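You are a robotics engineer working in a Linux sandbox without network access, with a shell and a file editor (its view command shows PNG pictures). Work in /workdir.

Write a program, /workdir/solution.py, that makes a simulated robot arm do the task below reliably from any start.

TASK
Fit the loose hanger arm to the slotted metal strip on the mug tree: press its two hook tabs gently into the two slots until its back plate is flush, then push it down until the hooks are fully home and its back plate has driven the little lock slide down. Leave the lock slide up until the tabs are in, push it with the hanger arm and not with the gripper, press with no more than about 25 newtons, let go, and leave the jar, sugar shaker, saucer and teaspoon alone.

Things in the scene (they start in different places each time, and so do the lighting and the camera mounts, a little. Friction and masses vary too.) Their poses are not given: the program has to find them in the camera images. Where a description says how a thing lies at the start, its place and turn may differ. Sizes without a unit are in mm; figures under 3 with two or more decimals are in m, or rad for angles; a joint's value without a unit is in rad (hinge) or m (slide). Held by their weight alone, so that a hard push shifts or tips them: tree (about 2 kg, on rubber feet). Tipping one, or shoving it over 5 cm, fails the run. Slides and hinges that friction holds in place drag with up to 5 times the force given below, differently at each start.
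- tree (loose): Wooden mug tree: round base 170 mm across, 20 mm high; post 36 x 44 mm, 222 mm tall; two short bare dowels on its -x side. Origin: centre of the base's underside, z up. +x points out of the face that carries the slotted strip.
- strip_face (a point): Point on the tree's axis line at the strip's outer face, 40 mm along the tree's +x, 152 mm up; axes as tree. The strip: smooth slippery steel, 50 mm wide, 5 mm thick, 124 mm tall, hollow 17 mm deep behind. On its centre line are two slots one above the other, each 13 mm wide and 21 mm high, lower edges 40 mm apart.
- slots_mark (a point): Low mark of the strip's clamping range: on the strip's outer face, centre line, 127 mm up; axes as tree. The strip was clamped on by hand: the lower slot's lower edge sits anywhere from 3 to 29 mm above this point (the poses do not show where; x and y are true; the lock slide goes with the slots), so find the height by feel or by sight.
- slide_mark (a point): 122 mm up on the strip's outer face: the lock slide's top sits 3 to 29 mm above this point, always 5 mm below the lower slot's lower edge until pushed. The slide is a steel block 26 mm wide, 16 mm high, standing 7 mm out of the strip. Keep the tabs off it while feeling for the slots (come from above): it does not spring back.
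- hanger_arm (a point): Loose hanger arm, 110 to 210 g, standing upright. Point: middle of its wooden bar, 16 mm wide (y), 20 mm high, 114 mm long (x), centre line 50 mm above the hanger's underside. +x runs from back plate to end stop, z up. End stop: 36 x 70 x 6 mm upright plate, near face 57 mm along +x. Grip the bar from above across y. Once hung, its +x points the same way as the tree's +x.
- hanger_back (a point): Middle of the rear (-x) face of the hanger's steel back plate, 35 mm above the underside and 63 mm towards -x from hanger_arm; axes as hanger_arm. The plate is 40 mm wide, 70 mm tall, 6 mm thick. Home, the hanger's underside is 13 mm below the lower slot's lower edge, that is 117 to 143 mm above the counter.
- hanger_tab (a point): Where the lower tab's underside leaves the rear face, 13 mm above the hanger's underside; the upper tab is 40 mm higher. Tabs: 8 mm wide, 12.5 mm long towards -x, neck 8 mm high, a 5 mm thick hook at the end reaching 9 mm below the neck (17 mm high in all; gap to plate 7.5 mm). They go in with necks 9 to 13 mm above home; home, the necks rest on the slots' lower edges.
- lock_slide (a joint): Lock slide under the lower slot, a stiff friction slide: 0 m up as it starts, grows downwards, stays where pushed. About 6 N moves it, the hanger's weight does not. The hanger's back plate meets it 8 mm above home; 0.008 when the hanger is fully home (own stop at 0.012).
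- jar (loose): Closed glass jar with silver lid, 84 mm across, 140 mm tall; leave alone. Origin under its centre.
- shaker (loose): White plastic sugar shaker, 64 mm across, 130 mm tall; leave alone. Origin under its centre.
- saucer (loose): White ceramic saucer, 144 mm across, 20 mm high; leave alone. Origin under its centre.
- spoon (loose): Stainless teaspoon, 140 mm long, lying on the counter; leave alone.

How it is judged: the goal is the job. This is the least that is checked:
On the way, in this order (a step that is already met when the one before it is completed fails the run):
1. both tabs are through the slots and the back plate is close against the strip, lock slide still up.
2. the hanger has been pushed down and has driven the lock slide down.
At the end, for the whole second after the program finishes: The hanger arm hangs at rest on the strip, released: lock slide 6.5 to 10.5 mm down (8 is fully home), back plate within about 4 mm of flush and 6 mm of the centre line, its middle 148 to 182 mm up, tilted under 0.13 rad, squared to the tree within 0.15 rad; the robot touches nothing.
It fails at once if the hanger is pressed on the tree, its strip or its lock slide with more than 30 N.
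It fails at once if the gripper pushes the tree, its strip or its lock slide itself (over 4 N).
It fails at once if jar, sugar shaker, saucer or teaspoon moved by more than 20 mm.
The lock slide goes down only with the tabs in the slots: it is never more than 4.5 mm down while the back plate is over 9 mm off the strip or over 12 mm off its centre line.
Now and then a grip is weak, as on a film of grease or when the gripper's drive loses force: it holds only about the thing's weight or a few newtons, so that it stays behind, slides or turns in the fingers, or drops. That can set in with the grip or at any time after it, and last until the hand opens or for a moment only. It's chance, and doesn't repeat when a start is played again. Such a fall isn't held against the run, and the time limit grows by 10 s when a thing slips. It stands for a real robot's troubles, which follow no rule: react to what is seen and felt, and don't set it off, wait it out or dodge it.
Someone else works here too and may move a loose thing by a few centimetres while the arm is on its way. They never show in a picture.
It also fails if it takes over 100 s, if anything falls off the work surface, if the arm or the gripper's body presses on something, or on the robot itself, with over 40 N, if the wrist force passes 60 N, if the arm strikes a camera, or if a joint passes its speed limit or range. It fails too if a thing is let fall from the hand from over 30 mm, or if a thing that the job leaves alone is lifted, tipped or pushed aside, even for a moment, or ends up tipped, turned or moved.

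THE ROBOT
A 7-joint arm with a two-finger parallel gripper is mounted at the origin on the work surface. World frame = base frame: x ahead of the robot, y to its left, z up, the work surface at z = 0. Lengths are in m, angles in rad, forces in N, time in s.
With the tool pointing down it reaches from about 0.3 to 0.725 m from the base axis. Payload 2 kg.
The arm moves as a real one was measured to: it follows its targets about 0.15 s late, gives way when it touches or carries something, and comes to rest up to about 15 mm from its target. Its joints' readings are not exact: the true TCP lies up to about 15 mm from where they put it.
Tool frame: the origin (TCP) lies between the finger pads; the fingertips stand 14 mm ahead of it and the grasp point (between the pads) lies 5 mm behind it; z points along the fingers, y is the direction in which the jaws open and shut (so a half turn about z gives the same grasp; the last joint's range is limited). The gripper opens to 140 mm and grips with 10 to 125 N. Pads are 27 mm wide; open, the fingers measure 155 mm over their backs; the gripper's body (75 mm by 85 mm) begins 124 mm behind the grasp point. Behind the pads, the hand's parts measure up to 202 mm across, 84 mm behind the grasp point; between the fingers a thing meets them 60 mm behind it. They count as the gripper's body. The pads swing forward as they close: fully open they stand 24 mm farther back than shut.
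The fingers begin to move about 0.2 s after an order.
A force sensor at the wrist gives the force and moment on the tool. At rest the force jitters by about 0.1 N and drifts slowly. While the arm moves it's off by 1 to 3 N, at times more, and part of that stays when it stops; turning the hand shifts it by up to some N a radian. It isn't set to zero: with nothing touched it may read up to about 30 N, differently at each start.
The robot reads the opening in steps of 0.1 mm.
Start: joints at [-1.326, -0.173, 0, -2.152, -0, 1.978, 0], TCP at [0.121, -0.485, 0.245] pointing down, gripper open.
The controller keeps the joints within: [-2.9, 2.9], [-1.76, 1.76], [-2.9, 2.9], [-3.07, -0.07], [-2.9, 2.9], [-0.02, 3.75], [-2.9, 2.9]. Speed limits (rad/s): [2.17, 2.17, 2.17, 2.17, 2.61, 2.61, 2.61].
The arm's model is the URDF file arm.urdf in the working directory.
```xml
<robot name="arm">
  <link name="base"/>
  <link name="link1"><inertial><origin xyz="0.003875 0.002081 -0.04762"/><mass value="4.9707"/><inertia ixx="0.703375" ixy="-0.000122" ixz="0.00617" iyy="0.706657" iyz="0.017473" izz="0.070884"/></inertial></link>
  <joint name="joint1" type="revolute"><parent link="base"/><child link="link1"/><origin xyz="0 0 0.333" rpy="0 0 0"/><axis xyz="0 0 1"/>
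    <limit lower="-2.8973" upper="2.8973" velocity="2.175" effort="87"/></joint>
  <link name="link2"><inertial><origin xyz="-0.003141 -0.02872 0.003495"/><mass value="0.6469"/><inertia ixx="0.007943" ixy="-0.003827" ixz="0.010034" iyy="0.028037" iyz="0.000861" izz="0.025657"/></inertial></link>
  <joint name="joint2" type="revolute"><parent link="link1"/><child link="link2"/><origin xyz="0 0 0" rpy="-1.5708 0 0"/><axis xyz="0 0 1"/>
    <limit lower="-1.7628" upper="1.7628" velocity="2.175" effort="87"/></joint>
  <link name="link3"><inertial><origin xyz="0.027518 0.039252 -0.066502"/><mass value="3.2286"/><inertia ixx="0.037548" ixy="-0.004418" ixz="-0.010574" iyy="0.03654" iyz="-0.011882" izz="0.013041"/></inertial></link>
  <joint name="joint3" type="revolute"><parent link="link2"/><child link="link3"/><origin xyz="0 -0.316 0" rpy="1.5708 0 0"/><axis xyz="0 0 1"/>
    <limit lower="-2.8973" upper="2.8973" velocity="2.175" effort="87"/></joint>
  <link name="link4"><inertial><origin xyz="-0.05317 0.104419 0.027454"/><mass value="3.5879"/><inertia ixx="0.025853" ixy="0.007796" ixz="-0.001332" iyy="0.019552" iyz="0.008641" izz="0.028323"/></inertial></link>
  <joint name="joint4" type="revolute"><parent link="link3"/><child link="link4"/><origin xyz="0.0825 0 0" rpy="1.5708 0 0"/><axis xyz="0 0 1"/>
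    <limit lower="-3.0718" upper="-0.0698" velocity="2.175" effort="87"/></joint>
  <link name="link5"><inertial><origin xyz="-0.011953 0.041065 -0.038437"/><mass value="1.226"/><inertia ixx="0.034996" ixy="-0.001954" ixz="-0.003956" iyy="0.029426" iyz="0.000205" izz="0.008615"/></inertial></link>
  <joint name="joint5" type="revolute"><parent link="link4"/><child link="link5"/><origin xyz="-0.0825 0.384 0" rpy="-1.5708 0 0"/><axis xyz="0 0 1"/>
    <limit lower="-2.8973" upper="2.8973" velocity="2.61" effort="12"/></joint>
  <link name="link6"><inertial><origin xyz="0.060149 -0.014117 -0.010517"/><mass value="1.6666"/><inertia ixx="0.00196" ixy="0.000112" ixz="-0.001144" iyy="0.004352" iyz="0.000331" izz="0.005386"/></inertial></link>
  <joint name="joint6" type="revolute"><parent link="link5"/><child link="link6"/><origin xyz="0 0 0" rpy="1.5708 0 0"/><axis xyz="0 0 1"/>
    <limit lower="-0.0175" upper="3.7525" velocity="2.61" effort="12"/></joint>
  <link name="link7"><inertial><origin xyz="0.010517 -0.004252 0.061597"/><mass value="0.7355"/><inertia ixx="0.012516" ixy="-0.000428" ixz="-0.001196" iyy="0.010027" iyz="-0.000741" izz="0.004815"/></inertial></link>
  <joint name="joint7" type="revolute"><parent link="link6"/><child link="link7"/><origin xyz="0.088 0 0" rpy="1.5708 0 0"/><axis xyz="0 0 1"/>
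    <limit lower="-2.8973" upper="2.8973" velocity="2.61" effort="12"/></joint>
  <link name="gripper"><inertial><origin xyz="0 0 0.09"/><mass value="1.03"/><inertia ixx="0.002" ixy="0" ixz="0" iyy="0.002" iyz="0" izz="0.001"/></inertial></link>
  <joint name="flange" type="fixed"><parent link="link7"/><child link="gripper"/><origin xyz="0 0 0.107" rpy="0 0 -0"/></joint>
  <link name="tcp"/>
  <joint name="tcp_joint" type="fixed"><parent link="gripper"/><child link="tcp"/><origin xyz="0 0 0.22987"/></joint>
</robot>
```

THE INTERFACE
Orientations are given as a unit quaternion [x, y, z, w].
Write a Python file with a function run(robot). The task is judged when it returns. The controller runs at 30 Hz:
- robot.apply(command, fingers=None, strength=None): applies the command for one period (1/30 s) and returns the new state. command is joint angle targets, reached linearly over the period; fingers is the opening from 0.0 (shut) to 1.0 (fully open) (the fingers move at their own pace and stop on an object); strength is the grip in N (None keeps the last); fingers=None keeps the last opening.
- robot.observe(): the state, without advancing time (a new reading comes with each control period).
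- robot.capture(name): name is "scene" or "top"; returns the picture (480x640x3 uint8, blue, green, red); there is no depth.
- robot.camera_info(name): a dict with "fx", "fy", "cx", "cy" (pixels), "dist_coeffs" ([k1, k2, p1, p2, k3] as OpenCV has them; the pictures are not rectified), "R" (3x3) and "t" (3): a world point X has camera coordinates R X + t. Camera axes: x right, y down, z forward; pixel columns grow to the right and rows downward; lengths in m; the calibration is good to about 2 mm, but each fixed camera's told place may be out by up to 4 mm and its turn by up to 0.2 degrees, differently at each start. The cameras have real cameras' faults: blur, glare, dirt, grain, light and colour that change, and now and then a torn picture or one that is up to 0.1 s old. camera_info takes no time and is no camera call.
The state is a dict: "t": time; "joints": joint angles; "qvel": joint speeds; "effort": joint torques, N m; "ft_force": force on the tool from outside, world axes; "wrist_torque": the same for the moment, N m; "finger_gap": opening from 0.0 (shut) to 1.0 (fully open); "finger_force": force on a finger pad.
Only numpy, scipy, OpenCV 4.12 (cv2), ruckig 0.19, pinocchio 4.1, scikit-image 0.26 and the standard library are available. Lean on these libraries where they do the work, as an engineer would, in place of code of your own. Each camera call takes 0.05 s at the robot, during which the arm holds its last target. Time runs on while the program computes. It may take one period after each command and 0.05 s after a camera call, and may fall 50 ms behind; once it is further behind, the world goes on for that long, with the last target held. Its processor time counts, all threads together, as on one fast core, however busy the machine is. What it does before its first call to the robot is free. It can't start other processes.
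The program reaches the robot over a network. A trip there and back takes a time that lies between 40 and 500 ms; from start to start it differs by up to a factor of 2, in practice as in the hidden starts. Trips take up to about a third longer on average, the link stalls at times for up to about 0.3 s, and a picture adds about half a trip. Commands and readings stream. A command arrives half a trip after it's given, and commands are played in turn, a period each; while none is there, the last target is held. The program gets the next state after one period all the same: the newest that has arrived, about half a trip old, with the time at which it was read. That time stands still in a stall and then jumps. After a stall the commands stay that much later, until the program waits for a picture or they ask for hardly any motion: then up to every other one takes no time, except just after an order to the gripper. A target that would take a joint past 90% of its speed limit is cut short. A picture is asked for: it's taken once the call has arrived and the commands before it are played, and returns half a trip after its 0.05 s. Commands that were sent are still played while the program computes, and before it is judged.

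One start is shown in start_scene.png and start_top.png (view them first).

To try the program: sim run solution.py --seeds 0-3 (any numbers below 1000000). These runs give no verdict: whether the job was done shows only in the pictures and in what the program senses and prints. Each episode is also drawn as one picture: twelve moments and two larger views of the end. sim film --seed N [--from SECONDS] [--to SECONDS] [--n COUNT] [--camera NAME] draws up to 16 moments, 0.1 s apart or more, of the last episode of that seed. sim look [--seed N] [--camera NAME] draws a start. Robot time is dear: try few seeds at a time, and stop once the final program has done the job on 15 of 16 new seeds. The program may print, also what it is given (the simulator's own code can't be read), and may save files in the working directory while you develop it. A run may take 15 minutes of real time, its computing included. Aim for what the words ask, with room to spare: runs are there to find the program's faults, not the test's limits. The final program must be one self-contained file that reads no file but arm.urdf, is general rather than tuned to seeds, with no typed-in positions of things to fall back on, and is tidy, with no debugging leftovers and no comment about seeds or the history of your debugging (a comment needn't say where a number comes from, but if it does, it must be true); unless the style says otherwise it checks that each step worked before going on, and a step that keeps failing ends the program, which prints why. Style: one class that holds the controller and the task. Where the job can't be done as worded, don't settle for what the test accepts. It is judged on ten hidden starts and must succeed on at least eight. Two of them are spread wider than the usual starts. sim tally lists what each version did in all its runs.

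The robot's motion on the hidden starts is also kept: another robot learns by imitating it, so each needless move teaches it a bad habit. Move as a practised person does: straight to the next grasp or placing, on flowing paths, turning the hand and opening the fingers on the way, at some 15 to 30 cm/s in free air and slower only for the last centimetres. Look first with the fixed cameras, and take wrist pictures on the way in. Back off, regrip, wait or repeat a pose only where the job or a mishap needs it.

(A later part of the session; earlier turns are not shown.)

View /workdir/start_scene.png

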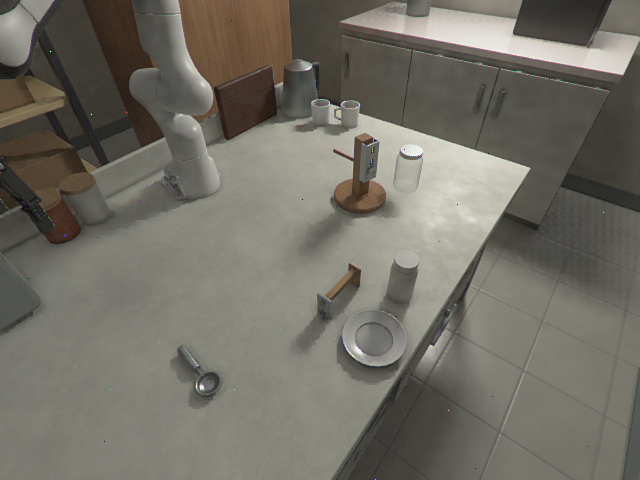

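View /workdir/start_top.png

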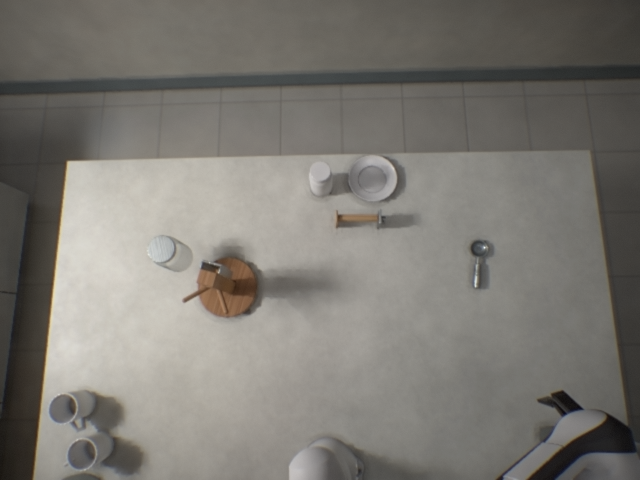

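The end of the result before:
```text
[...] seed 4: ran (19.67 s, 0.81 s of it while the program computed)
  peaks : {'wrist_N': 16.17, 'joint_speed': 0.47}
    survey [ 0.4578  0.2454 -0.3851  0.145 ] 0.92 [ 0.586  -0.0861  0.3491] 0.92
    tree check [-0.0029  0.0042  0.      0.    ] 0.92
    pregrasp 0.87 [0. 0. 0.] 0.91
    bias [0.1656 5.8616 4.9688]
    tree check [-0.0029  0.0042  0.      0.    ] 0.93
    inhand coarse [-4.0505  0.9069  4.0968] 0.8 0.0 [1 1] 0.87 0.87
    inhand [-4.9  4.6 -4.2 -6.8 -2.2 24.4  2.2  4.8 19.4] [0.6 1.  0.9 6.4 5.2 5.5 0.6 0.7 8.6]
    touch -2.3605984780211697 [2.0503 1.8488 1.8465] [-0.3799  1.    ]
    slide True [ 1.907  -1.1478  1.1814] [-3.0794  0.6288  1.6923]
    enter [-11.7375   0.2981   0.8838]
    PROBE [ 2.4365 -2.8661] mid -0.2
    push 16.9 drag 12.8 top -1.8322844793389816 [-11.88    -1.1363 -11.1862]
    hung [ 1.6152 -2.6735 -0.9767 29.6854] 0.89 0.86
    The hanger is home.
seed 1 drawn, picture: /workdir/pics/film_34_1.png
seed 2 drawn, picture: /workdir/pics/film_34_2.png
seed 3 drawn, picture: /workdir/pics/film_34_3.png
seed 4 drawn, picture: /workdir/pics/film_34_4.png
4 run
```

```bash
cd /workdir; cat > dev/t8.py <<'EOF'
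import sys,json; sys.path.insert(0,'/workdir/dev')
from an import *
ims=[]
info=json.load(open('data/g003_info.json')); v=S.make_view(info['scene'],cv2.imread('data/g003_scene0.png')); t=np.array([0.5266,-0.1202,0.0771,0.1429]); c=S.project(v,S.strip_pose(t)[:3,3]+[0,0,.015])
ims+=[overlay(v,S.tree_bodies(v,t),c,60,8,l) for l in(0,1)]
d=load(2); f=d['fits'][1]; v=view(d,0); c=S.project(v,f['bodies'][-1][1][:3,3]+[0,0,.015]); ims+=[overlay(v,f['bodies'],c,60,8,l) for l in(0,1)]
for s in(2,4,1,7):
    d=load(s); f=[f for f in d['fits'] if len(f['p'])==9][0]; v=view(d,f['pic']); H=[T for sh,T in f['bodies'] if 'wood bar 0' in sh['names']][0]
    ims+=[overlay(v,f['bodies'],S.project(v,H[:3,3])+[-4,-4],80,6,l) for l in(0,1)]
sheet(ims,4)
EOF
python3 dev/t8.py
```

View /workdir/pics/z.png

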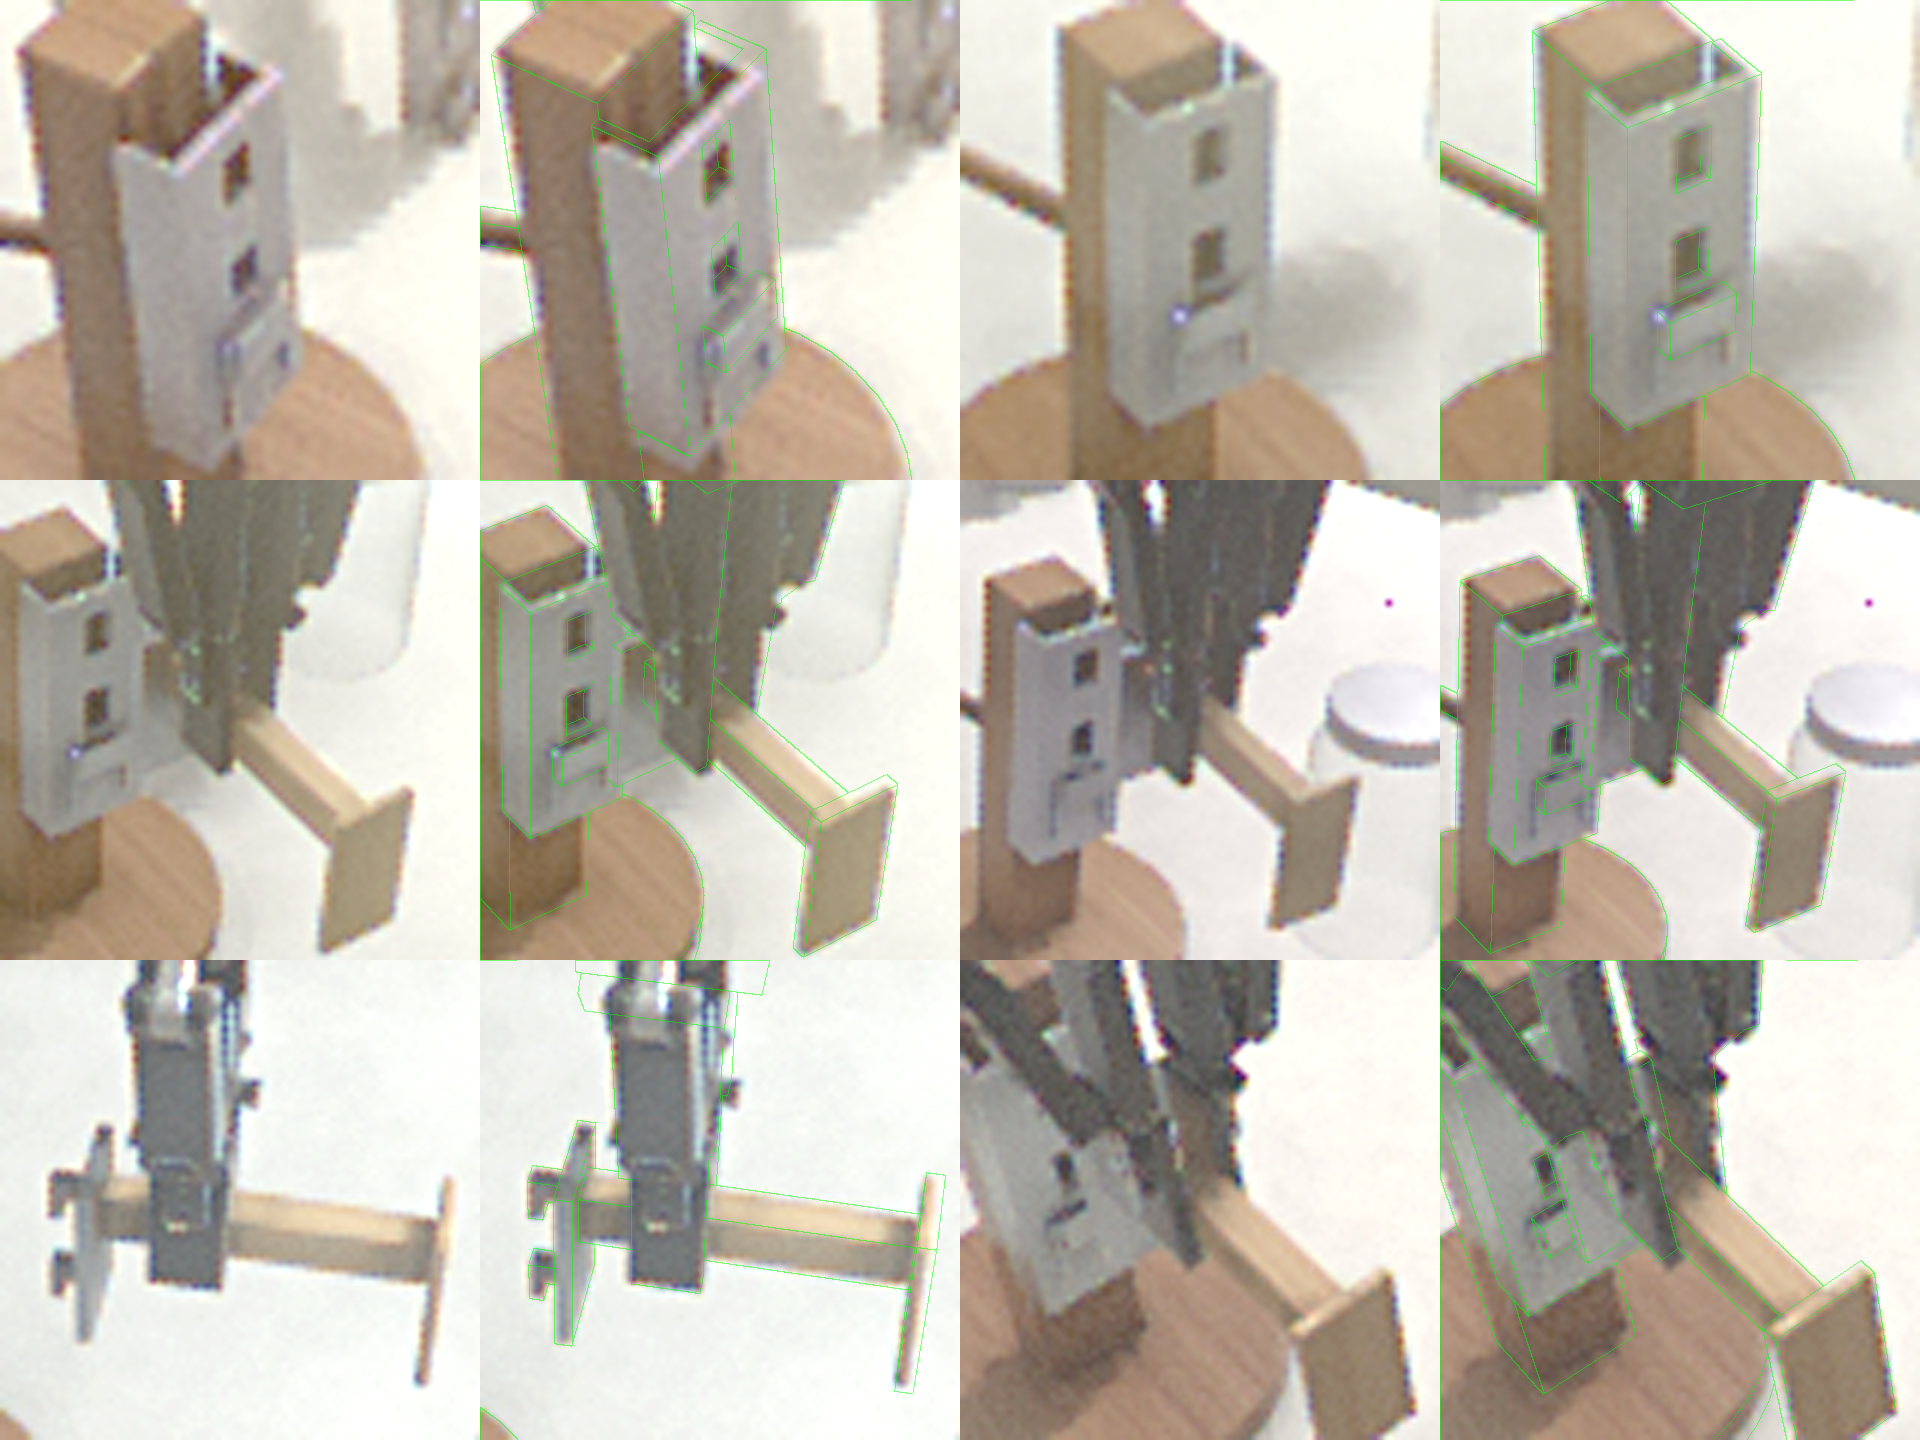

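```bash
cd /workdir; cat > dev/ed.py <<'EOF'
class Ed:
    def __init__(s,f='/workdir/solution.py'): s.f=f; s.s=open(f).read()
    def rep(s,a,b):
        assert a in s.s,a
        s.s=s.s.replace(a,b)
    def cut(s,a,b,new=''):
        i=s.s.index(a); j=s.s.index(b,i); s.s=s.s[:i]+new+s.s[j:]
    def save(s): open(s.f,'w').write(s.s)
EOF
PYTHONPATH=dev python3 - <<'EOF'
from ed import Ed
e=Ed()
e.cut('def fit(view','def match(view','''def coverage(canvas, count):
    """For each pixel, the share of it that each of `count` shades takes up."""
    h, w = canvas.shape[0] // FINE, canvas.shape[1] // FINE
    pixel = (np.arange(h * FINE) // FINE * w)[:, None] + np.arange(w * FINE) // FINE
    shares = np.bincount((pixel * count + canvas).ravel(), minlength=h * w * count)
    return shares.reshape(h, w, count).astype(np.float32) / FINE ** 2


def planes(view, roi):
    """Brightness and redness of a part of the picture, each with the blur that removes its artefacts."""
    image = view["image"][roi[1]:roi[3], roi[0]:roi[2]].astype(np.float32)
    return (image.mean(2), 0.), (image[..., 2] - image[..., 0], 1.1)


def misfit(view, bodies, roi):
    """How much of the picture's detail a drawing of the bodies leaves unexplained, on a log scale."""
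    shares = coverage(draw(view, bodies, roi), len(shades_named(bodies, "")))
    shares = np.ascontiguousarray(shares[..., np.flatnonzero(shares.sum((0, 1)))])
    A = band_pass(shares, 1.2, 5).reshape(-1, shares.shape[2]).astype(float)
    return sum(np.log(np.abs(robust_regression(A, band_pass(plane, 1, 5).ravel())[1]).mean())
               for plane, _ in planes(view, roi))


def fit(view, scene, start, spread, steps, blurs, roi, prior=None):
    """Refine the parameters of scene(p) until its drawing matches the picture, from blurred to sharp.

    The colour of each shade is solved for along the way, and only edges count, so lighting doesn't matter.
    Returns the parameters and their covariance.
    """
    p, steps = np.array(start, float), np.asarray(steps, float)
    prior, firmness = p if prior is None else prior, np.asarray(spread, float) ** -2
    covariance, square = np.diag(1 / firmness), np.ones((3, 3), np.uint8)
    for blur in blurs:
        bodies = scene(p)
        canvas, ignore = draw(view, bodies, roi), shades_named(bodies, "ignore")
        shares = coverage(canvas, len(ignore))
        near = cv2.dilate((shares[..., 0] < 1).astype(np.uint8), square, iterations=int(2 + blur)) > 0
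        near &= cv2.dilate(shares @ ignore, square) == 0
        used = 1 + np.flatnonzero(shares.sum((0, 1))[1:])
        if near.sum() < 50 or len(used) < 2:
            break

        wide = 2.5 + 1.5 * blur
        colours, channels = np.zeros((len(ignore), 2), np.float32), []
        for c, (plane, least_blur) in enumerate(planes(view, roi)):
            fine = np.hypot(blur, least_blur)
            soft = np.hypot(fine, LENS_BLUR)
            A = band_pass(np.ascontiguousarray(shares[..., used]), soft, wide)[near].astype(float)
            colours[used, c], residual, weight = robust_regression(A, band_pass(plane, fine, wide)[near])
            channels.append((soft, A, residual, weight / (25 * soft ** 2)))

        # The camera sharpens edges and lets the bright side bleed over; neither may pull on the parameters.
        drawing = cv2.GaussianBlur(paint(canvas, colours), (0, 0), 0.5)
        sharpening = cv2.Laplacian(drawing, -1)
        bleeding = np.hypot(cv2.Sobel(drawing, -1, 1, 0, ksize=1), cv2.Sobel(drawing, -1, 0, 1, ksize=1))
        slopes = [np.subtract(*(paint(draw(view, scene(p + sign * d), roi), colours) for sign in (1, -1)))
                  / float(2 * d.sum()) for d in np.diag(steps)]
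        slopes = np.stack(slopes + [sharpening, bleeding], -1)
        information, pull = np.diag(firmness), firmness * (prior - p)
        for c, (soft, A, residual, weight) in enumerate(channels):
            J = band_pass(np.ascontiguousarray(slopes[:, :, c]), soft, wide)[near].astype(float)
            J, A = J[:, :-2], np.c_[A, J[:, -2:]]
            J = J - A @ np.linalg.solve(A.T * weight @ A + 1e-5 * np.eye(A.shape[1]), A.T * weight @ J)
            information = information + J.T * weight @ J
            pull = pull + J.T @ (weight * residual)
        covariance = np.linalg.inv(information)
        change = covariance @ pull
        p = p + 1.2 * change / max(1, np.abs(change / steps).max() / (4 + 4 * blur))
    return p, covariance


''')
e.rep("FINE = 4\n","FINE = 4\nLENS_BLUR = 0.65\n")
e.cut('def fit_tree(','def fit_standing(','''def fit_tree(view, tree, slot_spread, blurs, cover=()):
    return fit(view, lambda p: tree_bodies(view, p) + list(cover), tree, [0.01, 0.01, 0.3, slot_spread],
               [MM, MM, 0.02, MM], blurs, window(view, tree_bodies(view, tree), 9))[0]


def scan_slot_height(view, tree):
    """The tree with the strip at the height in its clamping range that explains the picture best."""
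    trees = [np.r_[tree[:3], height] for height in np.linspace(SLOT_RANGE[0] - MM, SLOT_RANGE[1] + MM, 11)]
    roi = window(view, [(STRIP, strip_pose(t)) for t in trees], 4)
    return min(trees, key=lambda t: misfit(view, tree_bodies(view, t), roi))


''')
e.rep('''            top_tree = fit_tree(views[1], found[1], 0.01)
            self.tree = fit_tree(views[0], np.r_[found[0][:2], top_tree[2], guess[3]], 0.015)
''','''            top_tree = fit_tree(views[1], found[1], 0.01, [2, 2, 1, 1, 0])
            tree = fit_tree(views[0], np.r_[found[0][:2], top_tree[2], guess[3]], 0.015, [2, 2, 1])
            self.tree = fit_tree(views[0], scan_slot_height(views[0], tree), 0.005, [1, 0, 0])
''')
e.rep("fit_tree(view, tree, 0.0005, ignored(cover))","fit_tree(view, tree, 0.0005, [2, 1, 1, 0, 0], ignored(cover))")
e.rep("(0.004 / np.linalg.norm(sight)) ** 2","(0.012 / np.linalg.norm(sight)) ** 2")
e.cut('    def slide(','    def enter(','''    def slide(self, aim, end):
        """Slide the tabs along the strip to `end`. Returns "in", "blocked" from below, or None."""
        while self.firm():
            felt, gap, way = self.felt(), self.offset()[0], end - aim[1:]
            if gap < (-0.0007 if felt[2] > 3 else -0.002):
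                return "in"
            if felt[2] > 3 and way[1] < 0:
                return "blocked"
            if np.linalg.norm(way) < 0.1 * MM:
                break
            speed = 0.01 * np.clip(2 * felt[0] / PRESS_FORCE, 0.2, 1)
            self.press(aim, way * min(speed / np.linalg.norm(way), 1 / DT))
        return None

    def feel_for_slots(self, aim, levels, width):
        """Slide down through the expected place, then from side to side at each level. Returns whether in."""
        middle = 0.
        outcome = self.slide(aim, aim[1:] * -0.0045 / max(aim[2], 0.0045)) if levels[0] == 0 else None
        for i, level in enumerate(levels):
            side = width * (-1) ** i
            if outcome == "blocked":
                middle = self.offset()[2] + LOCK_BELOW_ENTRY - level
            if outcome != "in":
                outcome = self.slide(aim, np.array([side, middle + level]))
            if outcome is None:
                outcome = self.slide(aim, np.array([-side, aim[2]]))
        return outcome == "in"

''')
e.cut('    def insert(','    def push_home(','''    def insert(self):
        """Get the tabs through the slots and the plate flush. Returns the aim at that point, or None."""
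        for height, deepest, levels, width in SEARCHES:
            self.tare()
            slant = np.array([self.doubt[1, 2] / (self.doubt[2, 2] + MM ** 2), 1])
            gap = self.touch(height * slant)
            print('touch', gap and gap * 1e3, np.sqrt(np.diag(self.doubt)) * 1e3, slant)
            if gap is not None and gap > deepest:
                shift, _ = condition(np.zeros(3), self.doubt, AXES[0], -gap, MM)
                self.held = pose((gap, *-shift[1:])) @ self.held
                aim = self.offset()
                found = self.feel_for_slots(aim, levels, width)
                print('slide', found, shift * 1e3, self.offset() * 1e3)
                if found and self.enter(aim):
                    print('enter', self.offset() * 1e3)
                    return aim
            print("The tabs didn't go in.")
            self.move(self.entry((0.004, *self.offset()[1:])) @ self.held, self.entry((0.025, 0, 0.015)) @ self.held,
                      radius=0.005, speed=0.06)
            self.hold(0.1)
            if not (self.firm() and self.check_in_hand()):
                break
        return None

''')
e.cut("SEARCH = MM","\n\nFINE",'''
# Searches for the slots: the height to touch at, the deepest touch that can be the strip's face rather than a
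# slot's far end, and the levels and half width of the sweeps.
SEARCHES = ((0.007, -0.008, MM * np.array([0, -3, 3, -6]), 0.006),
            (0.013, -0.020, MM * np.arange(9, -13, -3), 0.009))''')
e.rep("SLIDE_TRAVEL = 0.008\n","LOCK_BELOW_ENTRY = 0.007\nSLIDE_TRAVEL = 0.008\n")
e.rep('''slide's travel. Returns whether that was felt."""''','''slide's travel. Returns "home", "stalled" or "slipped"."""''')
e.rep('''self.offset() * 1e3)
                return True
            if waited > 1.2 / DT:
                break
''','''self.offset() * 1e3)
                return "home"
            if waited > 1 / DT:
                print('stalled', push, travel)
                return "stalled"
''')
e.rep('''self.offset() * 1e3)
        return False

    def release''','''self.offset() * 1e3)
        return "slipped"

    def release''')
e.rep("felt_home = self.push_home(aim)","outcome = self.push_home(aim)")
e.rep("if height < (0.004 if felt_home else 0.0012 + attempt * MM):",'if height < 0.0045 and (outcome == "home" or (outcome == "stalled" and attempt)):')
e.rep('''print(f"The hanger is {height / MM:.0f} mm short of home; gripping it again.")''','''print(f"The push {outcome}, {height / MM:.0f} mm short of home; gripping again.")''')
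e.rep("min(height, SLIDE_TRAVEL)","np.clip(height, 0, SLIDE_TRAVEL)")
e.save()
EOF
OMP_NUM_THREADS=1 python3 dev/fake.py | paste - - | cut -c8-130
python3 - <<'EOF'
import json; r=json.load(open('/workdir/dev/res.json')); print([round(r[str(s)][0][3],4) for s in range(26)])
EOF
```

```text
[ 0.5047  0.0738 -0.4471  0.1551] 0.85 [ 0.5342 -0.1968  1.4963] 0.95	
[0.1549, 0.1327, 0.1487, 0.1344, 0.1459, 0.1576, 0.1346, 0.143, 0.1438, 0.1412, 0.1562, 0.1466, 0.1555, 0.1572, 0.1466, 0.1563, 0.1523, 0.1288, 0.1364, 0.155, 0.1434, 0.1488, 0.1465, 0.1431, 0.1537, 0.1361]
Traceback (most recent call last):
  File "/workdir/dev/fake.py", line 13, in <module>
    g=t.choose_grip(); p1=t.route(S.nudged(S.standing(t.hanger)@g,(0,0,.065)),S.HAND_POINTS); t2=time.process_time(); t.follow(p1,repose=True); qa=t.q; t.move(S.standing(t.hanger)@g); ta=r.t
                                                                                                                      ~~~~~~~~^^^^^^^^^^^^^^^^
  File "/workdir/solution.py", line 703, in follow
    self.step(tool_pose(x), **orders)
    ~~~~~~~~~^^^^^^^^^^^^^^^^^^^^^^^^
TypeError: HangerFitter.step() got an unexpected keyword argument 'repose'
```

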